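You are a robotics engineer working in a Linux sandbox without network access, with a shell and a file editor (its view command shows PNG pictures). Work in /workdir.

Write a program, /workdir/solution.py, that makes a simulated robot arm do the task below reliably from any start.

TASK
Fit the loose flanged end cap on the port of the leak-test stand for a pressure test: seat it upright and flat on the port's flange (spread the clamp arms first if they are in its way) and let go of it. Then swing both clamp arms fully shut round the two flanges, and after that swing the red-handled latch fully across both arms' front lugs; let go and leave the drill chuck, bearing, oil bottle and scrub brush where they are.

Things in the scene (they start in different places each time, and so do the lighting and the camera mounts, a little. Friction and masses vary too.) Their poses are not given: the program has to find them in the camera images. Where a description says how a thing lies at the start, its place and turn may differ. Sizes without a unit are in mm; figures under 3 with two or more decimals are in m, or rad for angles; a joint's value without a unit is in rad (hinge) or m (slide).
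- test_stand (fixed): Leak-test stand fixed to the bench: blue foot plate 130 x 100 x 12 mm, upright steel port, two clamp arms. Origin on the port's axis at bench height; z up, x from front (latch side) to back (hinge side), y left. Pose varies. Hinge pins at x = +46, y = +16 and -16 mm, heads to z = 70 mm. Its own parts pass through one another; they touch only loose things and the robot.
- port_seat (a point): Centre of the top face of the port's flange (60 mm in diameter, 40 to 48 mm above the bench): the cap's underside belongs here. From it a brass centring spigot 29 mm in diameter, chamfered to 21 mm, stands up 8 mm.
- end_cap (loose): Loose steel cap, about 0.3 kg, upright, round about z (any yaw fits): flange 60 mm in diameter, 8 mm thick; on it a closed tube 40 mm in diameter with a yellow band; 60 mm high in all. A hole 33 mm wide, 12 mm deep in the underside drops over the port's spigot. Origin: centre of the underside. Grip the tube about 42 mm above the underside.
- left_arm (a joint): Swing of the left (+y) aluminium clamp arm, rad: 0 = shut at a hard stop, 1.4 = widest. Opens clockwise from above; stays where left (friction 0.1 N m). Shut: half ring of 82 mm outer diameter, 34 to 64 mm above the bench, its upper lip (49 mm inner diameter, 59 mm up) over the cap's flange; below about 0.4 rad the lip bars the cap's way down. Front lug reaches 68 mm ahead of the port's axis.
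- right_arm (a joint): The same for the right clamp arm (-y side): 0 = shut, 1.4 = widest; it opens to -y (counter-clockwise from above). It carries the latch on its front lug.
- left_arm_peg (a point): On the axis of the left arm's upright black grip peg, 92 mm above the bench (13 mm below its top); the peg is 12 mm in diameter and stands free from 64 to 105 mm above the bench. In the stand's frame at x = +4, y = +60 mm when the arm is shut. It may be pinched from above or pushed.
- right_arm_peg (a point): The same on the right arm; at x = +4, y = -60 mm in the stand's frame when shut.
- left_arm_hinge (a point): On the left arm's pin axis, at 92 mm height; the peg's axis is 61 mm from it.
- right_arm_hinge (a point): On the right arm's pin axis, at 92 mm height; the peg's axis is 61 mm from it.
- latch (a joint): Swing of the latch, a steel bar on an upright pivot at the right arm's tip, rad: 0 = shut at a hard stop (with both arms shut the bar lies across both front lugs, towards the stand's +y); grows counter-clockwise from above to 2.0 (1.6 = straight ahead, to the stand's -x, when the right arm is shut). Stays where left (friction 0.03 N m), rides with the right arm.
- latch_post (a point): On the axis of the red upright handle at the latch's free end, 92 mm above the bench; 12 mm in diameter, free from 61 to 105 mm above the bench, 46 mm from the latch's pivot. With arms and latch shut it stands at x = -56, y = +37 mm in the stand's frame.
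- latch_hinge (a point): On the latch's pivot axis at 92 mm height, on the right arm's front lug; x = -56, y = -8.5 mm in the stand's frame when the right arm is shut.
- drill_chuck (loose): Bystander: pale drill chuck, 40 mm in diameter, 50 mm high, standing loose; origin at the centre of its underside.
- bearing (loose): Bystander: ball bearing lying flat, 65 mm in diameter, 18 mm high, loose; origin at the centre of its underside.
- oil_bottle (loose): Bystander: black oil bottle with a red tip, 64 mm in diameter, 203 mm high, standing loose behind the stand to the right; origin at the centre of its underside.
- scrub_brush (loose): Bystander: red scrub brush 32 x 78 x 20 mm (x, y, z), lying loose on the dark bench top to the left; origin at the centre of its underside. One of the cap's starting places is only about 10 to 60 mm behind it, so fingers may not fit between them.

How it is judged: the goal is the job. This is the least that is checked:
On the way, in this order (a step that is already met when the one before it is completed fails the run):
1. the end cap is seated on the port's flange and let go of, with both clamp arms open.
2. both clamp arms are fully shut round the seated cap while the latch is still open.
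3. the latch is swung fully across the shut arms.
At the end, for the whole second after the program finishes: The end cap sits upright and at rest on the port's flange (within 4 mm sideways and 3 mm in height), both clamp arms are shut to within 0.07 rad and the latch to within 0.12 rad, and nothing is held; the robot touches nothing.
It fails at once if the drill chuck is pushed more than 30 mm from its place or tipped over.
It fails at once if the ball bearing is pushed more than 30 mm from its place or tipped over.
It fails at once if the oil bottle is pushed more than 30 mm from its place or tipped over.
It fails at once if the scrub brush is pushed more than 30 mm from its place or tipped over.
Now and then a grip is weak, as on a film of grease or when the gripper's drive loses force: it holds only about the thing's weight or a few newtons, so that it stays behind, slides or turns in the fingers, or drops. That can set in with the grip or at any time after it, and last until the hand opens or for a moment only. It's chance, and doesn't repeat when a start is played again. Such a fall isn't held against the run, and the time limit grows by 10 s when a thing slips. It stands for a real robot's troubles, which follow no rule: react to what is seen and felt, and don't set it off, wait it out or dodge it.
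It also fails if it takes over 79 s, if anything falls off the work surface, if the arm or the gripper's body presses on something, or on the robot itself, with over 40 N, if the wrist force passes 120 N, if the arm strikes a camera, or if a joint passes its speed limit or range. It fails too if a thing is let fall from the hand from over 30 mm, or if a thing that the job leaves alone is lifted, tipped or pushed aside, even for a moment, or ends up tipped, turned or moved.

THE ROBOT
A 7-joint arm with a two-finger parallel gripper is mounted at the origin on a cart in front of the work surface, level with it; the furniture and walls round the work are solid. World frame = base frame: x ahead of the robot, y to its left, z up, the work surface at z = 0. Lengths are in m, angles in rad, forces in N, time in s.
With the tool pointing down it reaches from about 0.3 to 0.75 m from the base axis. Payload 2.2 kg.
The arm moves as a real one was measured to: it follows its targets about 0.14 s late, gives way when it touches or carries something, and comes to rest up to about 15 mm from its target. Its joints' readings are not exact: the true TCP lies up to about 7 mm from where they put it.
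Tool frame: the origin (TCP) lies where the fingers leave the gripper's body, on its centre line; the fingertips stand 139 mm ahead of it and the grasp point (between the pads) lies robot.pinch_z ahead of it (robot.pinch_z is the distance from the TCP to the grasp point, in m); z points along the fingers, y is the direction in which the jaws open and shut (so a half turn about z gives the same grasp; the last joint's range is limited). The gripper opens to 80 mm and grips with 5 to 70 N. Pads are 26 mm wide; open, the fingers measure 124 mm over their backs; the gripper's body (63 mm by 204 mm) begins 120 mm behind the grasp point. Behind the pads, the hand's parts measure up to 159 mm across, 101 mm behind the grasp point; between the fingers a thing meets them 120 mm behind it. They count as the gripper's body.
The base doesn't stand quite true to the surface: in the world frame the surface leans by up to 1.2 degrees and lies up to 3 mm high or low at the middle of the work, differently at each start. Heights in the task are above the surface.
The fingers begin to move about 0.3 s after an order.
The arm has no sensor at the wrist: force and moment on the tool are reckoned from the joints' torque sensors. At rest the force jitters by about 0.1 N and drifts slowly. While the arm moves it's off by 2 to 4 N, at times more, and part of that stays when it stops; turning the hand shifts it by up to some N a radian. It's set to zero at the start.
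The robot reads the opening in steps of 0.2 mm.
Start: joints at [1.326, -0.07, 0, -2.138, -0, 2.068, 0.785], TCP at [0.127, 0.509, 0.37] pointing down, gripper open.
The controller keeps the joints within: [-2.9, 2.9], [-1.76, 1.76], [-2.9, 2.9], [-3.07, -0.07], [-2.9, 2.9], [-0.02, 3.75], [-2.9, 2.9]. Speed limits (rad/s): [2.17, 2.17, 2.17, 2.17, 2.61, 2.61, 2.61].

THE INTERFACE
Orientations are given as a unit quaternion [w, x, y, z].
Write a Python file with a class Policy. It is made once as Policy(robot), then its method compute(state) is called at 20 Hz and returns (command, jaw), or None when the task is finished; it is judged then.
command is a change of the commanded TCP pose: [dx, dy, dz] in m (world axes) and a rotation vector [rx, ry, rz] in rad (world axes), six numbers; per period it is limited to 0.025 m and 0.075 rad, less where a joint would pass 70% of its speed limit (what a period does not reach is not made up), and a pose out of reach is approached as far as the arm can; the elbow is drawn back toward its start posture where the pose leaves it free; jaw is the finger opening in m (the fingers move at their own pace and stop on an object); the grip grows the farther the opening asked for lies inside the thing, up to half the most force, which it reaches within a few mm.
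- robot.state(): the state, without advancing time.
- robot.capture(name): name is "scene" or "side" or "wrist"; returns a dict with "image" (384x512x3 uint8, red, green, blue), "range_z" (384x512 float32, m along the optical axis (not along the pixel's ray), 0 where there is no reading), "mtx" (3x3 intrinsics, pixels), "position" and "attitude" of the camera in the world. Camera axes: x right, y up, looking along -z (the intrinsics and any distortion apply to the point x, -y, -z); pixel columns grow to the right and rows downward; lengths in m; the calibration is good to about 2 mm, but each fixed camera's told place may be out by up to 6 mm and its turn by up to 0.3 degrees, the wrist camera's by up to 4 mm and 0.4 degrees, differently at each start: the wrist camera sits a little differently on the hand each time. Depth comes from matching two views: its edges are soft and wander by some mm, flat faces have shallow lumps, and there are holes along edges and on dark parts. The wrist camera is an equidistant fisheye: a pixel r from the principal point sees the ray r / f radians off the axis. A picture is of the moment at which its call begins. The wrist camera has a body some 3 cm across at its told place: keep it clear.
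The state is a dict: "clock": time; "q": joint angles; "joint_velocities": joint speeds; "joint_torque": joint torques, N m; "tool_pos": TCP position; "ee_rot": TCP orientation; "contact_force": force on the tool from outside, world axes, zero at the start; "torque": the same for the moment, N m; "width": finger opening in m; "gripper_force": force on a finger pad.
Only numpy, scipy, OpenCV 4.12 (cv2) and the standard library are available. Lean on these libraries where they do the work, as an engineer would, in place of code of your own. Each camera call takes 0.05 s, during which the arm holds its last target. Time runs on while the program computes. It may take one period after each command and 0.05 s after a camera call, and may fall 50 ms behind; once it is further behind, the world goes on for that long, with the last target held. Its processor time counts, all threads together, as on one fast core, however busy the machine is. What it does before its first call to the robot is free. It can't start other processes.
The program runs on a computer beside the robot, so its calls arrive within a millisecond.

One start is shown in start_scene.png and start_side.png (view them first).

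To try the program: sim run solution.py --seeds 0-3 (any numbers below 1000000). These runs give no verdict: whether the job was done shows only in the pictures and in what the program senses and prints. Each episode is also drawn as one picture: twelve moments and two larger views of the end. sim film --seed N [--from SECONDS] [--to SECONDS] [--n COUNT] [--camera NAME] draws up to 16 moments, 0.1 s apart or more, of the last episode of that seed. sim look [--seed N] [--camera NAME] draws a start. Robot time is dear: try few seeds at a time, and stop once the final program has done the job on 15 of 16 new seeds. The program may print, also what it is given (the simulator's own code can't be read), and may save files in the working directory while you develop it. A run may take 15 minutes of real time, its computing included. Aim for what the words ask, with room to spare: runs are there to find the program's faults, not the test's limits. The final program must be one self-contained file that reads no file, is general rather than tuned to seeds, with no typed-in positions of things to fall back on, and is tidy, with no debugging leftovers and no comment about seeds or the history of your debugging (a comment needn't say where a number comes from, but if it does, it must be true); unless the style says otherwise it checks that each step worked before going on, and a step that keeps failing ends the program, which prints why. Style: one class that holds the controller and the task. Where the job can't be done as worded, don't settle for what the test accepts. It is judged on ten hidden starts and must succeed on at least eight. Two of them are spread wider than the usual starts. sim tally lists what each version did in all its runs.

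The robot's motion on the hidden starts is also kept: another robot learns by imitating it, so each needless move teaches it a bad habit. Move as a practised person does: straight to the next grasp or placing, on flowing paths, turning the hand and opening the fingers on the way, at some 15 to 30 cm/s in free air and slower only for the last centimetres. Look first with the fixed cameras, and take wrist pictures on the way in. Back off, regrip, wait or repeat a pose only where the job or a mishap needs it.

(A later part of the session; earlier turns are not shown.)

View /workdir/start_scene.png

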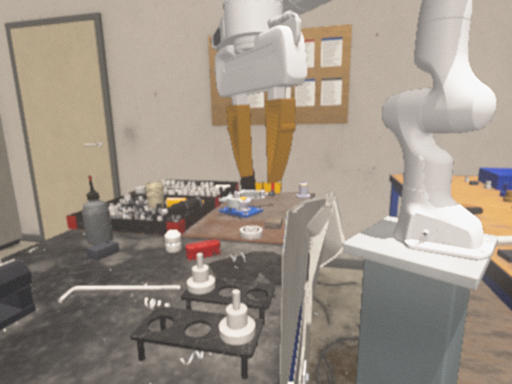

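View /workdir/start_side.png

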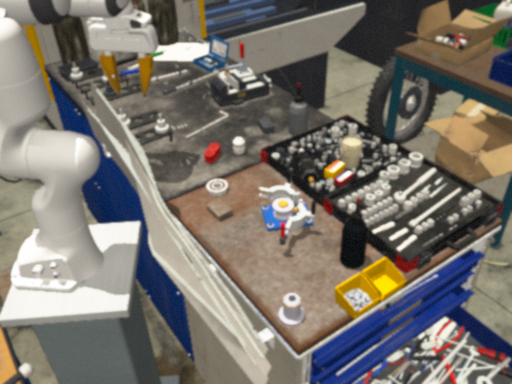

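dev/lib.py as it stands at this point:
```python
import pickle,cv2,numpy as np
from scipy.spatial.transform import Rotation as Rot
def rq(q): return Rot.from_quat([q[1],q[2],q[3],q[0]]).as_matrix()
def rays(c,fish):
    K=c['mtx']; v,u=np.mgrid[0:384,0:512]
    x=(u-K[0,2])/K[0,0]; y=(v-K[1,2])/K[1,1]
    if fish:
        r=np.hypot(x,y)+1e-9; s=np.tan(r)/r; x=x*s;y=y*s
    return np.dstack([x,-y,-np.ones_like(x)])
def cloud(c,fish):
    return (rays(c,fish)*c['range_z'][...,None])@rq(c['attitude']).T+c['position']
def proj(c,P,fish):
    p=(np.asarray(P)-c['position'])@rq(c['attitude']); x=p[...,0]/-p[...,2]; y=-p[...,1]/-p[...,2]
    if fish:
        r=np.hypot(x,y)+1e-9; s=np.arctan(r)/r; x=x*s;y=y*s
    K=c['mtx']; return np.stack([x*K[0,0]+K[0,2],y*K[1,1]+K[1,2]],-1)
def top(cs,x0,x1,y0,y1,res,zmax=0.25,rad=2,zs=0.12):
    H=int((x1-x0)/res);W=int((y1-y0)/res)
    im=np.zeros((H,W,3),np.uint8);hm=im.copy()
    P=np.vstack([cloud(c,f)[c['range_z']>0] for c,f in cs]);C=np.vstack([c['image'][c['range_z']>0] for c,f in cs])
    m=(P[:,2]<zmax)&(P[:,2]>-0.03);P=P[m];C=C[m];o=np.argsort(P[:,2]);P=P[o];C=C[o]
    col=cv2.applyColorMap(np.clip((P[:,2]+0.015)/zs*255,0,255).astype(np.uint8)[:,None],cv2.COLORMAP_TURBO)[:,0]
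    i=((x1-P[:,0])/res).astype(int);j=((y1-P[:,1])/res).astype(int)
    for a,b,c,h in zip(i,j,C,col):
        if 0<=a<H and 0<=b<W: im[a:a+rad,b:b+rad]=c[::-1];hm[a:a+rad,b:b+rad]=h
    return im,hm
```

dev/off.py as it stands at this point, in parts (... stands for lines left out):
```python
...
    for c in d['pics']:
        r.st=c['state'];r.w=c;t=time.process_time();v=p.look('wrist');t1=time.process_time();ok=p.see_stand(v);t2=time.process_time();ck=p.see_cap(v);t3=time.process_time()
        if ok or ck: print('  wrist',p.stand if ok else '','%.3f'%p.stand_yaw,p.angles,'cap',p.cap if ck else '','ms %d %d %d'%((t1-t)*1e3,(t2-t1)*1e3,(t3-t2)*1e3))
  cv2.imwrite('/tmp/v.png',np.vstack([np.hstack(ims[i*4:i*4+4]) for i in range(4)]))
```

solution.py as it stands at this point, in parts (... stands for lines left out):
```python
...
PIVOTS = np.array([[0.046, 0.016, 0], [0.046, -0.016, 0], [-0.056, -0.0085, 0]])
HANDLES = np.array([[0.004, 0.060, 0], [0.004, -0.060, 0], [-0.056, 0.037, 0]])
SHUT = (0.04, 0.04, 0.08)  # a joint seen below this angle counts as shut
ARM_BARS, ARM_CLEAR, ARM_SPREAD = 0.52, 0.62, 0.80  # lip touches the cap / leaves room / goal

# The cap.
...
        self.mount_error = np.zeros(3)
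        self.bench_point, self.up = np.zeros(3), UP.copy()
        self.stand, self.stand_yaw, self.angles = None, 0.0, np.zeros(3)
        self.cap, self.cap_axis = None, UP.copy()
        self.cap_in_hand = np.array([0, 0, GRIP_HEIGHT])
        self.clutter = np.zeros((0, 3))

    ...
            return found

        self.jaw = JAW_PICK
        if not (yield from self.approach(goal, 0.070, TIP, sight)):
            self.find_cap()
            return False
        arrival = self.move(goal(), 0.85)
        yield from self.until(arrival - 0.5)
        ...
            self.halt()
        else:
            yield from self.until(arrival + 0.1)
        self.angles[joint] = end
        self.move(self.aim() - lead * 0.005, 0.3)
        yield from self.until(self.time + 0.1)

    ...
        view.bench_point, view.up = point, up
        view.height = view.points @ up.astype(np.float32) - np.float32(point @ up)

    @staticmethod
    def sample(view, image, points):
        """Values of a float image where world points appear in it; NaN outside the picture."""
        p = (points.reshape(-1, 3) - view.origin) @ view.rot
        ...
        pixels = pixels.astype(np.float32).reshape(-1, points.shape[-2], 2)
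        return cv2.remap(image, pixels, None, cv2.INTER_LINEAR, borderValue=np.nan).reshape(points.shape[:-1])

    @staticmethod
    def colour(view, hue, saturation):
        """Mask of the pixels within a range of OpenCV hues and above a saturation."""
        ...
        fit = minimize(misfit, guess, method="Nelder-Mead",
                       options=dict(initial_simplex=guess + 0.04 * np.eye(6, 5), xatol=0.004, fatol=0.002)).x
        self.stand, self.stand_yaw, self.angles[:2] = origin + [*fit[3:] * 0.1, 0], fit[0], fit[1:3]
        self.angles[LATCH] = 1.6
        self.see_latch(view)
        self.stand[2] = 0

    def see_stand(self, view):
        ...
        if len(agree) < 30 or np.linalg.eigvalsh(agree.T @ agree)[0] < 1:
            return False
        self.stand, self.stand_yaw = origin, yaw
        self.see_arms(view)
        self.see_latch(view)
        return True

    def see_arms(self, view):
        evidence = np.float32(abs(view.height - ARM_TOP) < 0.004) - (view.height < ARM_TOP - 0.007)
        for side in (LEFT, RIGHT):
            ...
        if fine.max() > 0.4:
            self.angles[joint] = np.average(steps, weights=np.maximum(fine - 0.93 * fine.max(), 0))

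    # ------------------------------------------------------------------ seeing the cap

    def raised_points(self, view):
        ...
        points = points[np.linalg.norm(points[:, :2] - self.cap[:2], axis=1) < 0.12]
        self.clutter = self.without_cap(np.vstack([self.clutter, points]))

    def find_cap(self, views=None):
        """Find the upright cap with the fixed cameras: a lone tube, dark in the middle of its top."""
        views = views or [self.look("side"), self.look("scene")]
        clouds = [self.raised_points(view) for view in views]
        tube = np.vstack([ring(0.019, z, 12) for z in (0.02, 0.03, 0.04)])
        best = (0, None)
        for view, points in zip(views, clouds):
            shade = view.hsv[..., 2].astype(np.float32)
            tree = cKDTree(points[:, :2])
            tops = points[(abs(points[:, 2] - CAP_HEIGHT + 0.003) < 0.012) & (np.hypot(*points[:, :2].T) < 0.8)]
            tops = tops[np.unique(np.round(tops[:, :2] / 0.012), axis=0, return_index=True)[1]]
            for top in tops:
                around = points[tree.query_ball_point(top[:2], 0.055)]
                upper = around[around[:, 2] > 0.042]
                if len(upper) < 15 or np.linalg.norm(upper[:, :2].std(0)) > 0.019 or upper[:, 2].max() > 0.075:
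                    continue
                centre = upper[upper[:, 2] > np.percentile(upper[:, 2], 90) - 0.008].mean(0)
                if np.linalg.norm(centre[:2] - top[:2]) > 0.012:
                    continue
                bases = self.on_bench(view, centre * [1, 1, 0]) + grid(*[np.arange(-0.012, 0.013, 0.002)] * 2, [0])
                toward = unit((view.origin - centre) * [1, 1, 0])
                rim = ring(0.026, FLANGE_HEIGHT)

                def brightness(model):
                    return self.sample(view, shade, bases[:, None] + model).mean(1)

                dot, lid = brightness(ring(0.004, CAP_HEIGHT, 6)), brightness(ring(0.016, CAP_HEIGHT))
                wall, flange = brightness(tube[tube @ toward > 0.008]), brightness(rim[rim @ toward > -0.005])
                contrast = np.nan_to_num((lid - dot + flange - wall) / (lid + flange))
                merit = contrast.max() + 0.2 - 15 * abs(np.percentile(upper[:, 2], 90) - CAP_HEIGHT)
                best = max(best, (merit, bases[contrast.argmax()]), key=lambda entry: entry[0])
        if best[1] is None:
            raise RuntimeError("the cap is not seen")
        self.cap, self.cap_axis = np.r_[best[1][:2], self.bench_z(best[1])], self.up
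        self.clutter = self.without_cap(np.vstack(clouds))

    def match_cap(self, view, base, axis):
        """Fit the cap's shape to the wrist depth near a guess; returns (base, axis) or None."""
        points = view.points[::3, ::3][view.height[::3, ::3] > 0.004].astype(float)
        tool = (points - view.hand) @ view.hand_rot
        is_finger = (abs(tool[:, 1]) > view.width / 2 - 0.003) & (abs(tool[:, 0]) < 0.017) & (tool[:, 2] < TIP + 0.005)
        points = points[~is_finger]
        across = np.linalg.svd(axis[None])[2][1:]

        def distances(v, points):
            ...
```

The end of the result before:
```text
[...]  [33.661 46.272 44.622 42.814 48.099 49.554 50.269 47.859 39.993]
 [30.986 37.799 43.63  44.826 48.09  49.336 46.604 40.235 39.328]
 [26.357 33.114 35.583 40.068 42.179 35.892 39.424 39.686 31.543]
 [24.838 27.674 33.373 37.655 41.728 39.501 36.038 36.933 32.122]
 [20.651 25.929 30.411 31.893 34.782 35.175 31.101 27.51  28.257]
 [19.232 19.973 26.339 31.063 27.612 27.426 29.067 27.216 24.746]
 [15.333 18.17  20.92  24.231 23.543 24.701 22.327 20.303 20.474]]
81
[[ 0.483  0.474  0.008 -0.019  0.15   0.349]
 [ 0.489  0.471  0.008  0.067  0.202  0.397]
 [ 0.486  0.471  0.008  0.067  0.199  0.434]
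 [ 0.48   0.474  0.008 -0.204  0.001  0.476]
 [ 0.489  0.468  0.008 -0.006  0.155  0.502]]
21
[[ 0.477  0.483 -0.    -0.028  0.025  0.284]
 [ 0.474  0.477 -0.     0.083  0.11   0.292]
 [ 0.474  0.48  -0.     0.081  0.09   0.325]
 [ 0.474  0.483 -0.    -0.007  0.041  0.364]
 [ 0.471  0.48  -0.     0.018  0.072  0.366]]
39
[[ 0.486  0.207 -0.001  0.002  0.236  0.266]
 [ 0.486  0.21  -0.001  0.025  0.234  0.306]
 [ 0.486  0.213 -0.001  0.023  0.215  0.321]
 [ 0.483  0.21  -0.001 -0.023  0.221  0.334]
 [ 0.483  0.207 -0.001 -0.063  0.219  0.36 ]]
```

```bash
cd /workdir; cat > dev/t.py <<'E'
import sys;sys.path.insert(0,'dev')
from off import *
from solution import *
def cands(self,view,points):
    shade = view.hsv[..., 2].astype(np.float32)
    upper = points[(points[:,2]>0.04)&(np.hypot(*points[:,:2].T)<0.82)]
    tree = cKDTree(upper[:, :2])
    tops = upper[abs(upper[:,2]-CAP_HEIGHT+0.003)<0.01]
    out=[]
    for top in tops[np.unique(np.round(tops[:, :2] / 0.015), axis=0, return_index=True)[1]]:
        near=upper[tree.query_ball_point(top[:2],0.03)]
        centre=near.mean(0)
        inner,outer=(upper[tree.query_ball_point(centre[:2],r)] for r in(0.028,0.042))
        if len(inner)<15 or len(outer)>1.3*len(inner) or np.linalg.norm(inner[:,:2].std(0))<0.008: continue
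        toward = unit((view.origin - centre) * [1, 1, 0])
        bases = self.on_bench(view, centre * [1, 1, 0]-0.008*toward) + grid(*[np.arange(-0.014, 0.015, 0.002)] * 2, [0])
        tube = np.vstack([ring(0.019, z, 12) for z in (0.02, 0.03, 0.04)]);rim = ring(0.026, FLANGE_HEIGHT)
        def b(model): return self.sample(view, shade, bases[:, None] + model).mean(1)
        dot, lid = b(ring(0.004, CAP_HEIGHT, 6)), b(ring(0.016, CAP_HEIGHT))
        wall, flange = b(tube[tube @ toward > 0.008]), b(rim[rim @ toward > -0.005])
        c1=(lid-dot)/lid;c2=(flange-wall)/flange;c=np.nan_to_num(np.minimum(c1,.25)+np.minimum(c2,.25)+0.1*(c1+c2));i=c.argmax();h=np.percentile(inner[:,2],90)
        out.append((c[i]-25*max(0,abs(h-CAP_HEIGHT)-0.003),bases[i,:2],np.array([c1[i],c2[i],h*100,len(inner),len(outer)/len(inner)]).round(2)))
    return sorted(out,key=lambda e:-e[0])
np.set_printoptions(formatter={'float':lambda x:'%.3g'%x})
for f in sorted(glob.glob('data/e*_*')):
    d=pickle.load(open(f,'rb'));r=R(d);p=S.Policy(r);p.survey()
    for n in('side','scene'):
        v=p.look(n);t=time.time();L=cands(p,v,p.raised_points(v));t=time.time()-t;o=''
        for k in range(3):
            if not L: break
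            a=L[0];o+=' | %.2f %s %s'%a;L=[e for e in L if np.linalg.norm(e[1]-a[1])>0.04]
        print(f[5:-4],n[:2],'%.2f'%t,o)
E
python3 dev/t.py
```

```text
e2_37307 si 0.04  | 0.59 [0.508 -0.0974] [0.37 0.52 6.12 142 1] | 0.56 [0.638 0.245] [0.25 0.31 6.3 140 1.25] | 0.35 [0.773 0.222] [0.49 0.51 4.71 51 1.25]
e2_37307 sc 0.03  | 0.18 [0.0418 0.649] [0.23 0.32 7.71 1.2e+03 1.16] | 0.10 [0.176 0.584] [0.08 0.26 7.36 407 1] | -1.01 [0.643 -0.0345] [0.3 0.04 11.6 170 1]
e2_37785 si 0.05  | 0.52 [0.529 -0.204] [0.37 0.22 6.17 199 1] | 0.37 [0.633 0.273] [0.17 0.24 6.67 150 1.23] | 0.35 [0.784 0.138] [0.08 0.33 5.59 97 1.28]
e2_37785 sc 0.03  | 0.57 [0.629 0.361] [0.36 0.48 5.65 41 1.22] | 0.41 [0.634 0.278] [0.21 0.17 6 74 1.3] | 0.13 [0.0677 0.661] [0.41 0.18 7.74 955 1.19]
e2_39019 si 0.05  | 0.58 [0.632 0.248] [0.36 0.62 6.39 123 1.26] | 0.57 [0.307 0.371] [0.26 0.49 5.82 62 1] | 0.39 [0.691 0.133] [0.42 0.37 4.95 102 1.28]
e2_39019 sc 0.03  | 0.19 [0.0437 0.649] [0.29 0.34 7.79 1.35e+03 1.17] | 0.12 [0.184 0.588] [0.13 0.22 7.37 452 1] | -0.35 [0.758 0.29] [0.18 -0.38 5.17 16 1]
e2_39647 si 0.05  | 0.58 [0.639 0.266] [0.31 0.5 6.14 120 1.28] | 0.50 [0.43 0.454] [0.2 0.37 5.94 55 1] | 0.32 [0.704 0.133] [0.4 0.32 4.68 57 1.26]
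e2_39647 sc 0.04  | 0.57 [0.652 0.33] [0.32 0.4 5.8 88 1.26] | 0.49 [0.428 0.453] [0.22 0.22 5.82 92 1] | 0.48 [0.631 0.279] [0.19 0.28 5.96 72 1.29]
e2_39786 si 0.05  | 0.56 [0.638 0.239] [0.27 0.32 6.06 121 1.21] | 0.52 [0.346 0.4] [0.21 0.42 6.28 85 1] | 0.41 [0.0815 0.648] [0.3 0.31 5.11 21 1.05]
e2_39786 sc 0.03  | 0.55 [0.349 0.406] [0.24 0.36 5.99 101 1] | 0.19 [0.0686 0.667] [0.26 0.27 7.77 1.03e+03 1.14] | 0.14 [0.179 0.587] [0.1 0.25 7.27 386 1]
e2_40404 si 0.05  | 0.55 [0.637 0.246] [0.33 0.48 6.42 140 1.29] | 0.50 [0.431 0.485] [0.2 0.3 5.9 54 1] | 0.39 [0.664 0.28] [0.28 0.14 6.46 147 1.29]
e2_40404 sc 0.03  | 0.13 [0.0702 0.66] [0.24 0.2 7.76 1.22e+03 1.18] | 0.05 [0.199 0.621] [0.33 0.01 7.3 399 1] | 0.04 [0.168 0.589] [0.18 0.08 7.3 399 1]
e2_40722 si 0.05  | 0.50 [0.663 0.284] [0.24 0.21 6.05 156 1.2] | 0.43 [0.428 0.426] [0.14 0.26 5.99 52 1] | 0.32 [0.0835 0.653] [0.26 0.3 4.75 34 1.15]
e2_40722 sc 0.03  | 0.38 [0.624 0.276] [0.14 0.21 5.95 70 1.29] | 0.15 [0.169 0.587] [0.14 0.23 7.32 414 1] | 0.11 [0.0704 0.666] [0.19 0.25 7.83 1.18e+03 1.21]
e2_40880 si 0.05  | 0.56 [0.635 0.237] [0.52 0.67 6.56 121 1.24] | 0.52 [0.362 0.453] [0.2 0.51 5.85 50 1] | 0.46 [0.632 0.277] [0.21 0.46 6.58 141 1.22]
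e2_40880 sc 0.04  | 0.51 [0.633 0.365] [0.29 0.43 5.44 58 1.28] | 0.44 [0.369 0.455] [0.14 0.31 5.87 107 1] | 0.13 [0.0506 0.649] [0.2 0.36 7.8 1.12e+03 1.13]
e2_40907 si 0.06  | 0.59 [0.635 0.238] [0.44 0.5 6.26 116 1.28] | 0.56 [0.0814 0.656] [0.26 0.31 5.7 36 1.25] | 0.53 [0.427 0.435] [0.22 0.44 6.02 53 1]
e2_40907 sc 0.03  | 0.14 [0.0376 0.641] [0.19 0.4 7.72 1.13e+03 1.09] | 0.04 [0.171 0.581] [0.05 0.27 7.47 393 1] | -1.39 [0.639 0.0145] [0.56 -0.29 11.8 107 1]
e2_41144 si 0.05  | 0.56 [0.492 0.211] [0.3 0.32 6.08 79 1] | 0.54 [0.635 0.251] [0.3 0.38 6.42 139 1.21] | 0.47 [0.717 0.0933] [0.28 0.53 5.25 65 1.18]
e2_41144 sc 0.03  | 0.12 [0.181 0.587] [0.1 0.25 7.34 386 1] | 0.11 [0.0412 0.652] [0.18 0.3 7.76 1.02e+03 1.11] | -0.52 [-0.207 -0.156] [nan nan 8.39 47 1]
e2_41507 si 0.06  | 0.57 [0.639 0.23] [0.29 0.48 6.32 138 1.21] | 0.45 [0.085 0.643] [0.26 0.32 5.26 17 1.06] | 0.41 [0.378 0.41] [0.17 0.33 6.53 66 1]
e2_41507 sc 0.03  | 0.44 [0.628 0.276] [0.15 0.26 5.91 88 1.3] | 0.11 [0.0709 0.668] [0.23 0.2 7.72 962 1.1] | -0.01 [0.182 0.587] [0.07 0.12 7.19 366 1]
e2_41791 si 0.05  | 0.60 [0.637 0.238] [0.47 0.51 6.28 138 1.14] | 0.51 [0.41 0.353] [0.2 0.39 6.06 68 1] | 0.33 [0.788 -0.0325] [0.42 0.69 4.58 67 1.3]
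e2_41791 sc 0.03  | 0.49 [0.643 0.298] [0.2 0.25 6.07 104 1.25] | 0.19 [0.0431 0.654] [0.25 0.27 7.75 1.26e+03 1.12] | -0.02 [0.177 0.585] [0.08 0.16 7.44 430 1]
ex_3607 si 0.05  | 0.59 [0.527 -0.125] [0.4 0.48 6.22 134 1] | 0.46 [0.192 0.589] [0.24 0.23 6.56 105 1.05] | 0.41 [0.638 0.27] [0.16 0.44 6.54 149 1.18]
ex_3607 sc 0.03  | 0.17 [0.0705 0.668] [0.27 0.24 7.78 1.28e+03 1.19] | 0.10 [0.182 0.588] [0.09 0.24 7.36 416 1] | -0.84 [0.669 0.0302] [0.31 0.66 12.1 137 1]
ex_3802 si 0.06  | 0.47 [0.459 0.357] [0.18 0.25 5.84 68 1] | 0.46 [0.639 0.247] [0.21 0.31 6.47 115 1.18] | 0.41 [0.662 0.285] [0.22 0.2 6.49 129 1.23]
ex_3802 sc 0.03  | 0.45 [0.461 0.351] [0.17 0.24 5.82 57 1] | 0.14 [0.0685 0.661] [0.25 0.21 7.8 1.24e+03 1.26] | -0.04 [0.179 0.583] [0.05 0.16 7.42 443 1]
ex_3992 si 0.05  | 0.54 [0.645 0.249] [0.34 0.33 6.41 117 1.19] | 0.53 [0.671 0.286] [0.29 0.28 6.42 125 1.26] | 0.51 [0.0865 0.655] [0.3 0.32 5.48 23 1.22]
ex_3992 sc 0.04  | 0.41 [0.481 0.476] [0.24 0.14 5.86 90 1] | 0.12 [0.173 0.589] [0.08 0.26 7.3 459 1] | 0.08 [0.065 0.667] [0.24 0.16 7.77 1.16e+03 1.09]
ex_4134 si 0.05  | 0.56 [0.641 0.234] [0.36 0.57 6.42 134 1.16] | 0.56 [0.42 0.194] [0.29 0.31 6.15 69 1] | 0.33 [0.0901 0.648] [0.31 0.34 4.77 25 1.24]
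ex_4134 sc 0.03  | 0.07 [0.0737 0.665] [0.24 0.16 7.77 1.24e+03 1.15] | 0.06 [0.182 0.586] [0.08 0.2 7.3 429 1] | -1.33 [0.665 -0.0345] [0.52 -0.08 12.5 78 1]
```

```bash
cd /workdir; python3 - <<'E'
s=open('dev/t.py').read()
s=s.replace("""        inner,outer=(upper[tree.query_ball_point(centre[:2],r)] for r in(0.028,0.042))
        if len(inner)<15 or len(outer)>1.3*len(inner) or np.linalg.norm(inner[:,:2].std(0))<0.008: continue
""","""        inner=upper[tree.query_ball_point(centre[:2],0.028)]
        free=np.mean(self.sample(view,view.height,self.on_bench(view,centre*[1,1,0])+ring(0.05,0))<0.012)
        if len(inner)<15 or free<0.15 or np.linalg.norm(inner[:,:2].std(0))<0.008: continue
""").replace("len(outer)/len(inner)","free").replace("c[i]-25*","c[i]+0.5*min(free,.6)-25*")
open('dev/t.py','w').write(s)
E
python3 dev/t.py
```

```text
e2_37307 si 0.12  | 0.89 [0.508 -0.0974] [0.37 0.52 6.12 142 0.83] | 0.72 [0.638 0.245] [0.25 0.31 6.3 140 0.33] | 0.54 [0.193 0.594] [0.15 0.23 7.02 93 0.62]
e2_37307 sc 0.05  | 0.71 [0.621 0.276] [0.18 0.27 5.95 80 0.46] | 0.70 [0.637 0.329] [0.27 0.26 5.84 98 0.29] | 0.43 [0.0418 0.649] [0.23 0.32 7.71 1.2e+03 0.5]
e2_37785 si 0.16  | 0.82 [0.529 -0.204] [0.37 0.22 6.17 199 0.83] | 0.57 [0.679 0.175] [0.3 0.39 4.7 66 0.5] | 0.55 [0.633 0.272] [0.17 0.24 6.67 160 0.38]
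e2_37785 sc 0.05  | 0.72 [0.643 0.328] [0.34 0.37 5.91 60 0.29] | 0.64 [0.634 0.278] [0.21 0.17 6 74 0.46] | 0.43 [0.0677 0.661] [0.41 0.18 7.74 955 0.71]
e2_39019 si 0.13  | 0.87 [0.307 0.371] [0.26 0.49 5.82 62 0.88] | 0.78 [0.632 0.248] [0.36 0.62 6.39 123 0.42] | 0.61 [0.176 0.592] [0.19 0.12 6.38 92 0.62]
e2_39019 sc 0.05  | 0.78 [0.626 0.27] [0.28 0.48 6.11 85 0.42] | 0.71 [0.645 0.326] [0.28 0.39 6.11 110 0.29] | 0.39 [0.0433 0.65] [0.3 0.33 7.82 1.25e+03 0.42]
e2_39647 si 0.12  | 0.80 [0.43 0.454] [0.2 0.37 5.94 55 0.83] | 0.73 [0.639 0.266] [0.31 0.5 6.14 120 0.29] | 0.55 [0.203 0.588] [0.14 0.26 7 71 0.62]
e2_39647 sc 0.06  | 0.79 [0.428 0.453] [0.22 0.22 5.82 92 0.71] | 0.71 [0.631 0.279] [0.19 0.28 5.96 72 0.46] | 0.69 [0.657 0.325] [0.25 0.4 5.89 94 0.25]
e2_39786 si 0.13  | 0.82 [0.346 0.4] [0.21 0.42 6.28 85 0.88] | 0.72 [0.638 0.239] [0.27 0.32 6.06 121 0.33] | 0.64 [0.19 0.579] [0.2 0.26 6.91 95 0.62]
e2_39786 sc 0.06  | 0.82 [0.349 0.406] [0.24 0.36 5.99 101 0.54] | 0.79 [0.624 0.278] [0.25 0.34 5.97 75 0.46] | 0.70 [0.645 0.33] [0.31 0.26 6.04 94 0.29]
e2_40404 si 0.13  | 0.80 [0.431 0.485] [0.2 0.3 5.9 54 0.88] | 0.78 [0.637 0.246] [0.33 0.48 6.42 140 0.46] | 0.71 [0.665 0.286] [0.34 0.26 6.46 152 0.38]
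e2_40404 sc 0.05  | 0.71 [0.645 0.332] [0.26 0.24 5.94 99 0.33] | 0.57 [0.624 0.28] [0.13 0.18 5.94 70 0.46] | 0.36 [0.0702 0.66] [0.24 0.2 7.76 1.22e+03 0.46]
e2_40722 si 0.12  | 0.73 [0.428 0.426] [0.14 0.26 5.99 52 0.88] | 0.66 [0.663 0.284] [0.24 0.21 6.05 156 0.33] | 0.49 [0.719 0.0904] [0.24 0.36 4.89 44 0.29]
e2_40722 sc 0.06  | 0.54 [0.624 0.276] [0.14 0.21 5.95 70 0.33] | 0.41 [0.0704 0.666] [0.19 0.25 7.83 1.18e+03 0.67] | 0.08 [0.17 0.589] [0.06 0.17 7.32 414 0.17]
e2_40880 si 0.13  | 0.82 [0.362 0.453] [0.2 0.51 5.85 50 0.83] | 0.78 [0.635 0.237] [0.52 0.67 6.56 121 0.46] | 0.65 [0.632 0.277] [0.21 0.46 6.58 141 0.38]
e2_40880 sc 0.06  | 0.74 [0.369 0.455] [0.14 0.31 5.87 107 0.67] | 0.73 [0.648 0.304] [0.25 0.25 5.77 76 0.38] | 0.63 [0.636 0.362] [0.25 0.45 5.59 75 0.17]
e2_40907 si 0.13  | 0.83 [0.427 0.435] [0.22 0.44 6.02 53 0.83] | 0.75 [0.633 0.27] [0.27 0.54 6.27 126 0.33] | 0.63 [0.0817 0.657] [0.25 0.32 5.65 41 0.17]
e2_40907 sc 0.05  | 0.70 [0.623 0.272] [0.21 0.37 5.74 69 0.38] | 0.44 [0.0376 0.641] [0.19 0.4 7.72 1.13e+03 0.79] | 0.01 [0.172 0.582] [0.04 0.16 7.47 393 0.17]
e2_41144 si 0.14  | 0.73 [0.635 0.251] [0.3 0.38 6.42 139 0.38] | 0.69 [0.492 0.211] [0.3 0.32 6.08 79 0.25] | 0.65 [0.671 0.179] [0.4 0.5 4.84 75 0.54]
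e2_41144 sc 0.05  | 0.77 [0.625 0.275] [0.28 0.37 6.02 66 0.42] | 0.68 [0.642 0.329] [0.31 0.41 5.8 99 0.21] | 0.40 [0.0413 0.652] [0.17 0.31 7.77 991 0.62]
e2_41507 si 0.12  | 0.78 [0.639 0.23] [0.29 0.48 6.32 138 0.42] | 0.71 [0.378 0.41] [0.17 0.33 6.53 66 0.83] | 0.54 [0.2 0.574] [0.12 0.25 6.83 106 0.54]
e2_41507 sc 0.05  | 0.70 [0.645 0.329] [0.3 0.28 5.91 102 0.29] | 0.68 [0.628 0.277] [0.16 0.25 5.91 79 0.46] | 0.38 [0.0709 0.668] [0.23 0.2 7.72 962 0.54]
e2_41791 si 0.13  | 0.81 [0.41 0.353] [0.2 0.39 6.06 68 0.88] | 0.81 [0.637 0.238] [0.47 0.51 6.28 138 0.42] | 0.58 [0.675 0.161] [0.48 0.43 4.57 42 0.54]
e2_41791 sc 0.05  | 0.79 [0.622 0.276] [0.26 0.37 6.08 71 0.46] | 0.70 [0.64 0.327] [0.34 0.39 6.06 97 0.25] | 0.49 [0.0431 0.655] [0.25 0.26 7.75 1.2e+03 0.67]
ex_3607 si 0.13  | 0.89 [0.527 -0.125] [0.4 0.48 6.22 134 0.79] | 0.76 [0.192 0.588] [0.23 0.24 6.56 105 0.62] | 0.64 [0.638 0.27] [0.16 0.44 6.54 149 0.46]
ex_3607 sc 0.05  | 0.76 [0.624 0.283] [0.24 0.32 5.63 70 0.46] | 0.71 [0.639 0.333] [0.27 0.37 5.81 97 0.29] | 0.39 [0.045 0.653] [0.23 0.32 7.78 1.3e+03 0.46]
ex_3802 si 0.12  | 0.77 [0.459 0.357] [0.18 0.25 5.84 68 0.79] | 0.68 [0.629 0.267] [0.24 0.54 6.5 107 0.33] | 0.58 [0.193 0.585] [0.16 0.21 6.84 72 0.62]
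ex_3802 sc 0.05  | 0.75 [0.461 0.351] [0.17 0.24 5.82 57 0.62] | 0.70 [0.646 0.319] [0.27 0.25 6 91 0.29] | 0.41 [0.0685 0.661] [0.25 0.21 7.8 1.24e+03 0.54]
ex_3992 si 0.12  | 0.75 [0.645 0.249] [0.34 0.33 6.41 117 0.42] | 0.71 [0.671 0.286] [0.29 0.28 6.42 125 0.38] | 0.65 [0.487 0.475] [0.11 0.23 6.43 56 0.62]
ex_3992 sc 0.06  | 0.79 [0.622 0.28] [0.25 0.34 5.85 80 0.46] | 0.74 [0.638 0.327] [0.35 0.37 5.92 86 0.33] | 0.71 [0.481 0.476] [0.24 0.14 5.86 90 0.83]
ex_4134 si 0.12  | 0.86 [0.42 0.194] [0.29 0.31 6.15 69 0.88] | 0.75 [0.641 0.234] [0.36 0.57 6.42 134 0.38] | 0.58 [0.201 0.577] [0.08 0.25 6.62 107 0.62]
ex_4134 sc 0.06  | 0.79 [0.626 0.279] [0.25 0.33 5.93 82 0.46] | 0.72 [0.643 0.332] [0.32 0.4 5.92 104 0.29] | 0.36 [0.0737 0.665] [0.24 0.16 7.77 1.24e+03 0.58]
```

```bash
cd /workdir; python3 - <<'E'
s=open('dev/t.py').read()
s=s.replace("inner=upper[tree.query_ball_point(centre[:2],0.028)]","inner,outer=(upper[tree.query_ball_point(centre[:2],r)] for r in(0.028,0.042))")
s=s.replace("    out=[]\n","    out=[];bv=np.median(shade[abs(view.height)<0.004])\n")
s=s.replace("c[i]+0.5*min(free,.6)","c[i]+0.3*min(free,.6)-min(len(outer)/len(inner)-1,.2)+0.5*min(lid[i]/bv,1.3)-25*max(0,np.percentile(inner[:,2],98)-0.068)").replace("len(inner),free","lid[i]/bv,len(outer)/len(inner),free")
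s=s.replace("range(3)","range(2)")
open('dev/t.py','w').write(s)
E
python3 dev/t.py
```

```text
e2_37307 si 0.13  | 1.42 [0.508 -0.0974] [0.37 0.52 6.12 1.37 1 0.83] | 0.76 [0.282 -0.0265] [0.11 0.05 6.18 1.21 1.51 0.62]
e2_37307 sc 0.05  | 0.91 [0.647 0.319] [0.19 0.25 5.88 1.03 1.44 0.38] | 0.77 [0.621 0.276] [0.18 0.27 5.95 0.7 1.31 0.46]
e2_37785 si 0.17  | 1.35 [0.529 -0.204] [0.37 0.22 6.17 1.54 1 0.83] | 0.78 [0.774 0.000103] [0.42 0.41 4.8 1.09 1.62 0.25]
e2_37785 sc 0.06  | 1.11 [0.649 0.323] [0.28 0.4 5.89 1.31 1.57 0.29] | 0.69 [0.634 0.277] [0.21 0.15 5.99 0.62 1.16 0.46]
e2_39019 si 0.15  | 1.40 [0.307 0.371] [0.26 0.49 5.82 1.37 1 0.88] | 0.93 [0.176 0.592] [0.19 0.12 6.38 1.16 1.05 0.62]
e2_39019 sc 0.06  | 0.91 [0.653 0.317] [0.23 0.31 6.14 0.95 1.4 0.33] | 0.86 [0.626 0.27] [0.28 0.48 6.11 0.72 1.47 0.42]
e2_39647 si 0.13  | 1.33 [0.43 0.454] [0.2 0.37 5.94 1.34 1 0.83] | 0.91 [0.203 0.588] [0.14 0.26 7 1.26 1 0.62]
e2_39647 sc 0.07  | 1.32 [0.428 0.453] [0.22 0.22 5.82 1.66 1 0.71] | 1.05 [0.657 0.325] [0.25 0.4 5.89 1.23 1.49 0.25]
e2_39786 si 0.14  | 1.33 [0.346 0.4] [0.21 0.41 6.28 1.24 1 0.88] | 0.99 [0.19 0.579] [0.2 0.26 6.91 1.18 1.01 0.62]
e2_39786 sc 0.06  | 1.36 [0.349 0.406] [0.24 0.36 5.99 1.71 1 0.54] | 0.93 [0.646 0.33] [0.31 0.26 5.95 0.97 1.53 0.29]
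e2_40404 si 0.14  | 1.31 [0.431 0.485] [0.2 0.3 5.9 1.27 1 0.88] | 0.78 [0.531 -0.202] [0.35 -0.08 5.04 1.13 1 0.83]
e2_40404 sc 0.06  | 1.05 [0.647 0.331] [0.25 0.25 5.91 1.24 1.44 0.29] | 0.74 [0.623 0.281] [0.14 0.18 5.95 0.9 1.42 0.42]
e2_40722 si 0.13  | 1.22 [0.428 0.426] [0.14 0.26 5.99 1.2 1 0.88] | 0.83 [0.719 0.0904] [0.24 0.36 4.89 1.19 1.89 0.29]
e2_40722 sc 0.06  | 0.71 [0.624 0.276] [0.14 0.21 5.95 0.87 1.29 0.33] | 0.24 [0.17 0.589] [0.06 0.17 7.32 1.52 1 0.17]
e2_40880 si 0.13  | 1.31 [0.362 0.453] [0.2 0.51 5.85 1.23 1 0.83] | 0.72 [0.635 0.237] [0.52 0.67 6.56 0.45 1.24 0.46]
e2_40880 sc 0.07  | 1.27 [0.369 0.455] [0.14 0.31 5.87 1.57 1 0.67] | 0.91 [0.647 0.333] [0.25 0.38 5.68 0.92 1.34 0.29]
e2_40907 si 0.14  | 1.36 [0.427 0.435] [0.22 0.44 6.02 1.35 1 0.83] | 0.80 [0.0834 0.654] [0.31 0.26 5.65 0.66 1.12 0.17]
e2_40907 sc 0.05  | 0.81 [0.644 0.291] [0.25 0.25 5.85 0.8 1.53 0.21] | 0.32 [0.0368 0.641] [0.19 0.4 7.72 1.75 1.09 0.79]
e2_41144 si 0.15  | 1.29 [0.492 0.211] [0.3 0.32 6.08 1.34 1 0.25] | 0.92 [0.185 0.589] [0.22 0.24 7.06 1.23 1 0.54]
e2_41144 sc 0.06  | -0.03 [-0.0987 0.0444] [-0.01 0.04 7.66 1.72 1.48 0.71] | nan [-0.207 -0.156] [nan nan 8.39 nan 1 0.42]
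e2_41507 si 0.13  | 1.21 [0.378 0.41] [0.17 0.33 6.53 1.23 1 0.83] | 0.84 [0.2 0.574] [0.12 0.25 6.83 1.12 1.02 0.54]
e2_41507 sc 0.06  | 0.98 [0.656 0.317] [0.15 0.25 5.96 1.25 1.47 0.38] | 0.92 [0.636 0.357] [0.27 0.39 5.88 0.98 1.37 0.21]
e2_41791 si 0.14  | 1.34 [0.41 0.353] [0.2 0.39 6.06 1.41 1 0.88] | 0.81 [0.637 0.238] [0.47 0.51 6.28 0.46 1.14 0.42]
e2_41791 sc 0.06  | 0.89 [0.642 0.326] [0.34 0.39 6.06 0.89 1.37 0.25] | 0.82 [0.622 0.276] [0.26 0.37 6.08 0.63 1.37 0.46]
ex_3607 si 0.13  | 1.42 [0.527 -0.125] [0.4 0.48 6.22 1.46 1 0.79] | 1.06 [0.193 0.586] [0.24 0.23 6.56 1.31 1.05 0.62]
ex_3607 sc 0.06  | 0.88 [0.642 0.329] [0.28 0.34 5.82 0.86 1.43 0.29] | 0.80 [0.624 0.283] [0.24 0.31 5.71 0.66 1.4 0.42]
ex_3802 si 0.13  | 1.30 [0.459 0.357] [0.18 0.25 5.84 1.3 1 0.79] | 0.98 [0.193 0.585] [0.16 0.21 6.84 1.31 1.01 0.62]
ex_3802 sc 0.06  | 1.28 [0.461 0.351] [0.17 0.24 5.82 1.52 1 0.62] | 1.00 [0.646 0.319] [0.27 0.25 6 1.11 1.51 0.29]
ex_3992 si 0.13  | 1.17 [0.487 0.475] [0.11 0.23 6.43 1.29 1 0.62] | 0.95 [0.198 0.588] [0.17 0.22 6.84 1.36 1.01 0.58]
ex_3992 sc 0.06  | 1.24 [0.481 0.476] [0.24 0.14 5.86 1.78 1 0.83] | 1.01 [0.65 0.317] [0.15 0.41 5.92 1.31 1.37 0.33]
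ex_4134 si 0.13  | 1.39 [0.42 0.194] [0.29 0.31 6.15 1.4 1 0.88] | 0.94 [0.202 0.577] [0.07 0.26 6.6 1.45 1.06 0.62]
ex_4134 sc 0.06  | 0.93 [0.645 0.329] [0.32 0.36 5.92 0.94 1.44 0.29] | 0.81 [0.627 0.279] [0.25 0.33 5.93 0.64 1.36 0.46]
```

```bash
cd /workdir; python3 - <<'E'
s=open('solution.py').read()
a=s.index("    def find_cap(");b=s.index("    def match_cap(")
s=s[:a]+'''    def find_cap(self, views=None):
        """Find the upright cap with the fixed cameras, and note all else that stands on the bench."""
        views = views or [self.look("side"), self.look("scene")]
        clouds = [self.raised_points(view) for view in views]
        found = [(merit - handicap, base) for view, points, handicap in zip(views, clouds, (0, 0.15))
                 for merit, base in self.cap_candidates(view, points)
                 if all(np.linalg.norm((base - miss)[:2]) > 0.03 for miss in self.not_the_cap)]
        merit, base = max(found, key=lambda entry: entry[0], default=(0, None))
        if merit < 0.9:
            raise RuntimeError("the cap is not seen standing on the bench")
        self.cap = np.r_[base[:2], self.bench_z(base)]
        self.clutter = self.without_cap(np.vstack(clouds))

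    def cap_candidates(self, view, points):
        """Yield (merit, base) for lone tubes of the cap's height: bright lid and flange, dark spot and wall."""
        shade = view.hsv[..., 2].astype(np.float32) + 1
        bench_shade = np.median(shade[abs(view.height) < 0.004])
        upper = points[(points[:, 2] > 0.04) & (np.hypot(points[:, 0], points[:, 1]) < 0.82)]
        tree = cKDTree(upper[:, :2])
        tops = upper[abs(upper[:, 2] - CAP_HEIGHT + 0.003) < 0.01]
        shifts = grid(*[np.arange(-0.014, 0.015, 0.002)] * 2, [0])
        tube, rim = np.vstack([ring(0.019, z, 12) for z in (0.02, 0.03, 0.04)]), ring(0.026, FLANGE_HEIGHT)
        for top in tops[np.unique(np.round(tops[:, :2] / 0.015), axis=0, return_index=True)[1]]:
            centre = self.on_bench(view, upper[tree.query_ball_point(top[:2], 0.03)].mean(0) * [1, 1, 0])
            inner, outer = (upper[tree.query_ball_point(centre[:2], r)] for r in (0.028, 0.042))
            open_bench = np.mean(self.sample(view, view.height, centre + ring(0.05, 0)) < 0.012)
            if len(inner) < 15 or len(outer) > 1.5 * len(inner) or inner[:, :2].var(0).sum() < 0.008 ** 2:
                continue
            toward = unit((view.origin - centre) * [1, 1, 0])
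            bases = centre - 0.008 * toward + shifts
            spot, lid, wall, flange = (
                self.sample(view, shade, bases[:, None] + model).mean(1)
                for model in (ring(0.004, CAP_HEIGHT, 6), ring(0.016, CAP_HEIGHT), tube[tube @ toward > 0.008],
                              rim[rim @ toward > -0.005]))
            contrasts = np.array([1 - spot / lid, 1 - wall / flange])
            contrast = np.nan_to_num((np.minimum(contrasts, 0.25) + 0.1 * contrasts).sum(0), nan=-1)
            best = contrast.argmax()
            height, highest = np.percentile(inner[:, 2], (90, 98))
            misfit = max(0, abs(height - CAP_HEIGHT) - 0.003) + max(0, highest - CAP_HEIGHT - 0.008)
            yield (contrast[best] + 0.5 * np.fmin(lid[best] / bench_shade, 1.3) + 0.3 * min(open_bench, 0.6)
                   - min(len(outer) / len(inner) - 1, 0.2) - 25 * misfit), bases[best]

'''+s[b:]
s=s.replace("        self.cap, self.cap_axis = None, UP.copy()\n","        self.sureness = np.zeros(3)  # how well each joint was seen since it last moved\n        self.cap, self.not_the_cap = None, []\n")
s=s.replace("""TIP, sight)):
            self.find_cap()""","""TIP, sight)):
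            self.not_the_cap.append(self.cap)
            self.find_cap()""")
a=s.index("    def see_arms(");b=s.index("    # ------------------------------------------------------------------ seeing the cap")
s=s[:a]+'''    def see_joints(self, view):
        """Arm angles from the arms' top faces, and the latch's from the top of its red handle."""
        arms = np.float32(abs(view.height - ARM_TOP) < 0.004) - (view.height < ARM_TOP - 0.007)
        handle = np.float32(self.red(view) & (abs(view.height - HANDLE_TOP) < 0.012)) - (view.height < 0.09) * np.float32(0.3)
        for joint, evidence, points in ((LEFT, arms, ARM_TOPS[LEFT]), (RIGHT, arms, ARM_TOPS[RIGHT]),
                                        (LATCH, handle, post(LATCH)[-8:])):
            angle, score = self.best_angle(view, joint, cv2.GaussianBlur(evidence, (0, 0), 1.5), points)
            if score > max(0.4, 0.85 * self.sureness[joint]):
                self.angles[joint], self.sureness[joint] = angle, max(score, self.sureness[joint])

    def best_angle(self, view, joint, evidence, points):
        """The angle at which points riding on a joint cover the most evidence, and their mean score."""
        def scores(steps):
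            sweep = np.array([swung(points, joint, with_angle(self.angles, joint, a)) for a in steps])
            return np.nan_to_num(self.sample(view, evidence, self.in_world(sweep))).mean(1)

        steps = np.arange(-0.04, WIDEST[joint] + 0.04, 0.04)
        steps = steps[scores(steps).argmax()] + np.arange(-0.08, 0.081, 0.005)
        fine = scores(steps)
        return np.average(steps, weights=np.maximum(fine - fine.max() + 0.05, 0)), fine.max()

'''+s[b:]
s=s.replace("""        self.see_arms(view)
        self.see_latch(view)
""","        self.see_joints(view)\n")
s=s.replace("""        self.angles[LATCH] = 1.6
        self.see_latch(view)
""","""        red = np.float32(self.red(view) & ~(view.height < 0.04))
        self.angles[LATCH] = self.best_angle(view, LATCH, cv2.GaussianBlur(red, (0, 0), 1), post(LATCH))[0]
""")
s=s.replace("""    @staticmethod
    def on_bench""","""    def red(self, view):
        return self.colour(view, (0, 8), 120) | self.colour(view, (170, 180), 120)

    @staticmethod
    def on_bench""")
s=s.replace("SHUT = (","WIDEST = (1.4, 1.4, 2.0)\nSHUT = (")
s=s.replace("        self.angles[joint] = end\n","        self.angles[joint], self.sureness[joint] = end, 0\n")
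s=s.replace("= 0.52, 0.62, 0.80","= 0.48, 0.62, 0.80")
open('solution.py','w').write(s)
E
cat > dev/wrap_tail.py <<'E'

import pickle as _pk, time as _tm, functools as _ft, inspect as _in
np.set_printoptions(precision=4, suppress=True, linewidth=200)
_Base = Policy
class _Rob:
    def __init__(s, r, log): s.r = r; s.pinch_z = r.pinch_z; s.log = log; s.state = r.state
    def capture(s, n):
        st = s.r.state(); c = s.r.capture(n); s.log['pics'].append((n, st, c)); return c
class Policy(_Base):
    def __init__(s, robot):
        s.log = dict(pics=[], steps=[], txt=[]); _Base.__init__(s, _Rob(robot, s.log))
    def say(s, *a): s.log['txt'].append('%5.2f ' % s.clock + ' '.join(str(x) for x in a))
    def compute(s, st):
        try: out = _Base.compute(s, st)
        except Exception:
            import traceback; traceback.print_exc(); print(traceback.format_exc()); out = None
        s.log['steps'].append((s.state, s.reference(s.time - LAG), s.hand()[0], s.trim.copy(), s.jaw, None if out is None else out[0]))
        if out is None:
            name = '/workdir/data/run_%d.pkl' % int(s.log['pics'][1][2]['position'][0] * 1e5); _pk.dump(s.log, open(name, 'wb'))
            print(name, 'angles', s.angles, s.sureness, 'steps', [t.split()[0] + t.split()[2] for t in s.log['txt'] if '>>' in t])
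        return out
def _trace(name):
    f = getattr(_Base, name)
    if _in.isgeneratorfunction(f):
        def g(s, *a, **k):
            s.say('>>', name + ''.join(str(x) for x in a if isinstance(x, int))); r = yield from f(s, *a, **k); s.say('<<', name, r, 'hand', s.hand()[0], 'F', s.state['contact_force'].round(1), 'w', s.state['width']); return r
    else:
        def g(s, *a, **k):
            r = f(s, *a, **k)
            x = dict(see_stand=lambda: (s.stand, round(s.stand_yaw, 3), s.angles, s.sureness.round(2)), find_stand=lambda: (s.stand, round(s.stand_yaw, 3), s.angles), see_cap=lambda: (s.cap,), find_cap=lambda: (s.cap,), see_held_cap=lambda: (s.cap_in_hand,), halt=lambda: (s.hand()[0], s.state['contact_force'].round(1))).get(name, lambda: ())()
            s.say('    ', name, '#%d' % (len(s.log['pics']) - 1), r, *x); return r
    setattr(Policy, name, g)
for _n in 'pick place swing lower let_go withdraw see_stand find_stand see_cap find_cap see_held_cap cap_is_seated match_cap halt grip_yaw right_cap'.split():
    if hasattr(_Base, _n): _trace(_n)
E
cat > dev/run.sh <<'E'
cd /workdir; cat solution.py dev/wrap_tail.py ${2:-} > dev/traced.py; sim run dev/traced.py --seeds $1
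E
cat > dev/show.py <<'E'
import sys;sys.path.insert(0,'dev')
from lib import *
np.set_printoptions(precision=1,suppress=True,linewidth=200)
L=pickle.load(open('data/run_%s.pkl'%sys.argv[1],'rb'))
if len(sys.argv)==2: print('\n'.join(L['txt']))
elif sys.argv[2]=='p':
    ims=[]
    for i,(n,st,c) in enumerate(L['pics']):
        if (len(sys.argv)>3 and str(i) in sys.argv[3:]) or (len(sys.argv)==3 and n=='wrist' and i>0):
            im=c['image'][:,:,::-1].copy();cv2.putText(im,'#%d %.2f'%(i,st['clock']),(5,375),0,0.8,(0,255,0),2);ims.append(im if len(sys.argv)>3 else cv2.resize(im,None,fx=.75,fy=.75,interpolation=cv2.INTER_AREA))
    w=5 if len(sys.argv)==3 else 3
    while len(ims)%w: ims.append(ims[0]*0)
    cv2.imwrite('/tmp/v.png',np.vstack([np.hstack(ims[i:i+w]) for i in range(0,len(ims),w)]))
else:
    a,b,k=map(float,sys.argv[2:5])
    for st,r,h,tr,j,c in [s for s in L['steps'] if a<=s[0]['clock']<=b][::int(k)]:
        print('%.2f'%st['clock'],h*1000,'%.2f'%r[3],'err',(r[:3]-h)*1000,'trim',tr*1000,'F',st['contact_force'],'w %.1f %.0f g %.1f'%(st['width']*1000,j*1000,st['gripper_force']))
E
OMP_NUM_THREADS=1 python3 dev/off.py | grep -v "wrist  " | head -50; bash dev/run.sh 2-3
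```

```text
data/e2_37307.pkl 0.23s mount [-0.329 -1.554  0.   ] 
  side  [0.52  0.066 0.   ] -0.160 [0.536 1.035 1.013] cap [ 0.508 -0.097  0.005] spread 0.80 0.80 gripyaw -0.70 32307
  wrist [0.53  0.065 0.004] -0.188 [0.536 1.035 1.013] cap  ms 3 12 0
  wrist [0.528 0.065 0.003] -0.195 [0.536 1.035 1.141] cap  ms 3 12 0
  wrist [0.527 0.065 0.002] -0.196 [0.532 1.051 1.123] cap  ms 3 12 0
  wrist [0.526 0.065 0.002] -0.195 [0.527 1.057 1.122] cap  ms 3 12 0
data/e2_37785.pkl 0.24s mount [-3.108  0.672  0.   ] 
  side  [0.555 0.058 0.   ] -0.340 [0.427 1.099 1.179] cap [ 0.529 -0.204  0.007] spread 0.80 0.80 gripyaw -0.50 31628
  wrist [0.561 0.052 0.003] -0.349 [0.427 1.099 1.179] cap  ms 3 13 0
  wrist [ 0.558  0.055 -0.001] -0.348 [0.407 1.061 1.198] cap  ms 3 12 0
  wrist [ 0.557  0.057 -0.001] -0.338 [0.405 1.072 1.165] cap  ms 3 12 0
data/e2_39019.pkl 0.23s mount [ 1.388 -0.862  0.   ] 
  side  [0.512 0.121 0.   ] -0.225 [0.596 0.849 1.46 ] cap [0.307 0.371 0.003] spread 0.80 0.80 gripyaw -0.50 32128
  wrist [0.52  0.121 0.008] -0.246 [0.574 0.826 1.46 ] cap [0.321 0.363 0.002] ms 3 13 6
  wrist [0.52  0.12  0.007] -0.244 [0.564 0.857 1.554] cap [0.322 0.363 0.001] ms 3 13 7
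  wrist [0.519 0.12  0.007] -0.241 [0.564 0.868 1.537] cap [0.321 0.362 0.   ] ms 3 12 7
  wrist [0.519 0.12  0.007] -0.237 [0.56  0.867 1.536] cap  ms 3 12 0
data/e2_39647.pkl 0.25s mount [-0.14   0.685  0.   ] 
  side  [0.529 0.096 0.   ] -0.044 [1.136 0.937 1.443] cap [0.43  0.454 0.012] spread 0.80 0.80 gripyaw -0.50 29986
  wrist [0.527 0.093 0.008] -0.087 [1.136 0.937 1.443] cap [0.43  0.449 0.01 ] ms 3 13 6
  wrist [0.526 0.093 0.008] -0.090 [1.136 0.937 1.443] cap [0.429 0.447 0.009] ms 3 12 6
  wrist [0.525 0.093 0.007] -0.101 [1.07  0.981 1.541] cap [0.429 0.447 0.009] ms 3 12 7
  wrist [0.525 0.093 0.007] -0.100 [1.068 0.987 1.541] cap  ms 3 12 0
data/e2_39786.pkl 0.24s mount [ 1.079 -0.585  0.   ] 
  side  [0.545 0.057 0.   ] -0.275 [0.801 0.842 1.679] cap [0.346 0.4   0.005] spread 0.80 0.80 gripyaw -1.00 31416
  wrist [0.553 0.064 0.003] -0.282 [0.801 0.842 1.679] cap [0.355 0.403 0.003] ms 3 13 6
  wrist [0.551 0.064 0.003] -0.289 [0.775 0.842 1.753] cap [0.355 0.401 0.002] ms 3 13 6
  wrist [0.55  0.063 0.002] -0.298 [0.778 0.905 1.623] cap  ms 3 12 0
  wrist [0.55  0.064 0.002] -0.293 [0.781 0.906 1.606] cap  ms 3 12 0
data/e2_40404.pkl 0.24s mount [-1.679  0.301  0.   ] 
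  side  [ 0.533 -0.023  0.   ] 0.271 [0.808 0.93  1.564] cap [0.431 0.485 0.001] spread 0.80 0.80 gripyaw -0.50 32082
  wrist [ 0.539 -0.025  0.006] 0.240 [0.829 0.93  1.564] cap [ 0.442  0.482 -0.   ] ms 3 12 6
  wrist [ 0.538 -0.026  0.006] 0.247 [0.829 0.93  1.564] cap [ 0.442  0.48  -0.002] ms 3 12 6
  wrist [ 0.537 -0.025  0.005] 0.244 [0.796 0.958 1.564] cap  ms 3 12 0
  wrist [ 0.536 -0.025  0.004] 0.246 [0.796 0.958 1.564] cap  ms 3 12 0
data/e2_40722.pkl 0.23s mount [-2.106 -3.074  0.   ] 
  side  [0.573 0.044 0.   ] -0.275 [0.705 0.872 1.498] cap [0.428 0.426 0.006] spread 0.80 0.80 gripyaw -0.50 31272
  wrist [0.581 0.043 0.001] -0.232 [0.705 0.872 1.498] cap [0.436 0.425 0.005] ms 3 13 5
  wrist [0.58  0.042 0.   ] -0.245 [0.704 0.872 1.339] cap  ms 3 12 0
  wrist [ 0.579  0.042 -0.   ] -0.249 [0.703 0.834 1.339] cap  ms 3 11 0
  wrist [ 0.579  0.042 -0.001] -0.248 [0.703 0.833 1.536] cap  ms 3 13 0
data/e2_40880.pkl 0.27s mount [2.89  0.368 0.   ] 
  side  [0.502 0.036 0.   ] -0.078 [0.393 0.826 1.317] cap [0.362 0.455 0.005] spread 0.80 0.80 gripyaw -0.50 31430
  wrist [ 0.51   0.034 -0.001] -0.156 [0.37  0.826 1.317] cap [0.372 0.451 0.003] ms 3 14 6
  wrist [ 0.509  0.034 -0.002] -0.157 [0.37  0.826 1.575] cap  ms 3 13 0
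  wrist [ 0.508  0.035 -0.003] -0.163 [0.333 0.909 1.362] cap  ms 3 12 0
  wrist [ 0.507  0.036 -0.003] -0.165 [0.328 0.911 1.383] cap  ms 3 16 0
data/e2_40907.pkl 0.25s mount [ 0.946 -4.248  0.   ] 
  side  [0.53  0.069 0.   ] -0.329 [0.755 0.842 1.53 ] cap [0.427 0.435 0.008] spread 0.80 0.80 gripyaw -0.50 30743
  wrist [0.535 0.067 0.001] -0.331 [0.755 0.778 1.667] cap  ms 3 13 0
seed 2: ran (22.37 s, 0.52 s of it while the program computed)
  peaks (forces smoothed over 0.04 s; joint_speed as a share of its limit): {'wrist_N': 7.7, 'joint_speed': 0.37}
  printed:
    Stopped: the cap is no longer on its seat
    /workdir/data/run_39925.pkl angles [-0.0068 -0.0089 -0.006 ] [0.5364 0.7447 0.8107] steps ['0.15pick', '3.50pick', '6.00place', '7.70lower', '9.55let_go', '10.05swing0', '13.10swing1', '16.50swing2', '20.00withdraw']
seed 3: ran (24.83 s, 0.33 s of it while the program computed)
  peaks (forces smoothed over 0.04 s; joint_speed as a share of its limit): {'wrist_N': 6.51, 'joint_speed': 0.46}
  printed:
    Stopped: the cap is no longer on its seat
    /workdir/data/run_36076.pkl angles [-0.0132 -0.0113 -0.0243] [0.6024 0.758  0.638 ] steps ['0.15swing0', '4.89pick', '7.94place', '9.74lower', '11.29let_go', '11.79swing0', '14.79swing1', '18.14swing2', '22.44withdraw']
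seed 2 drawn, picture: /workdir/pics/film_20_2.png
seed 3 drawn, picture: /workdir/pics/film_20_3.png
2 run
```

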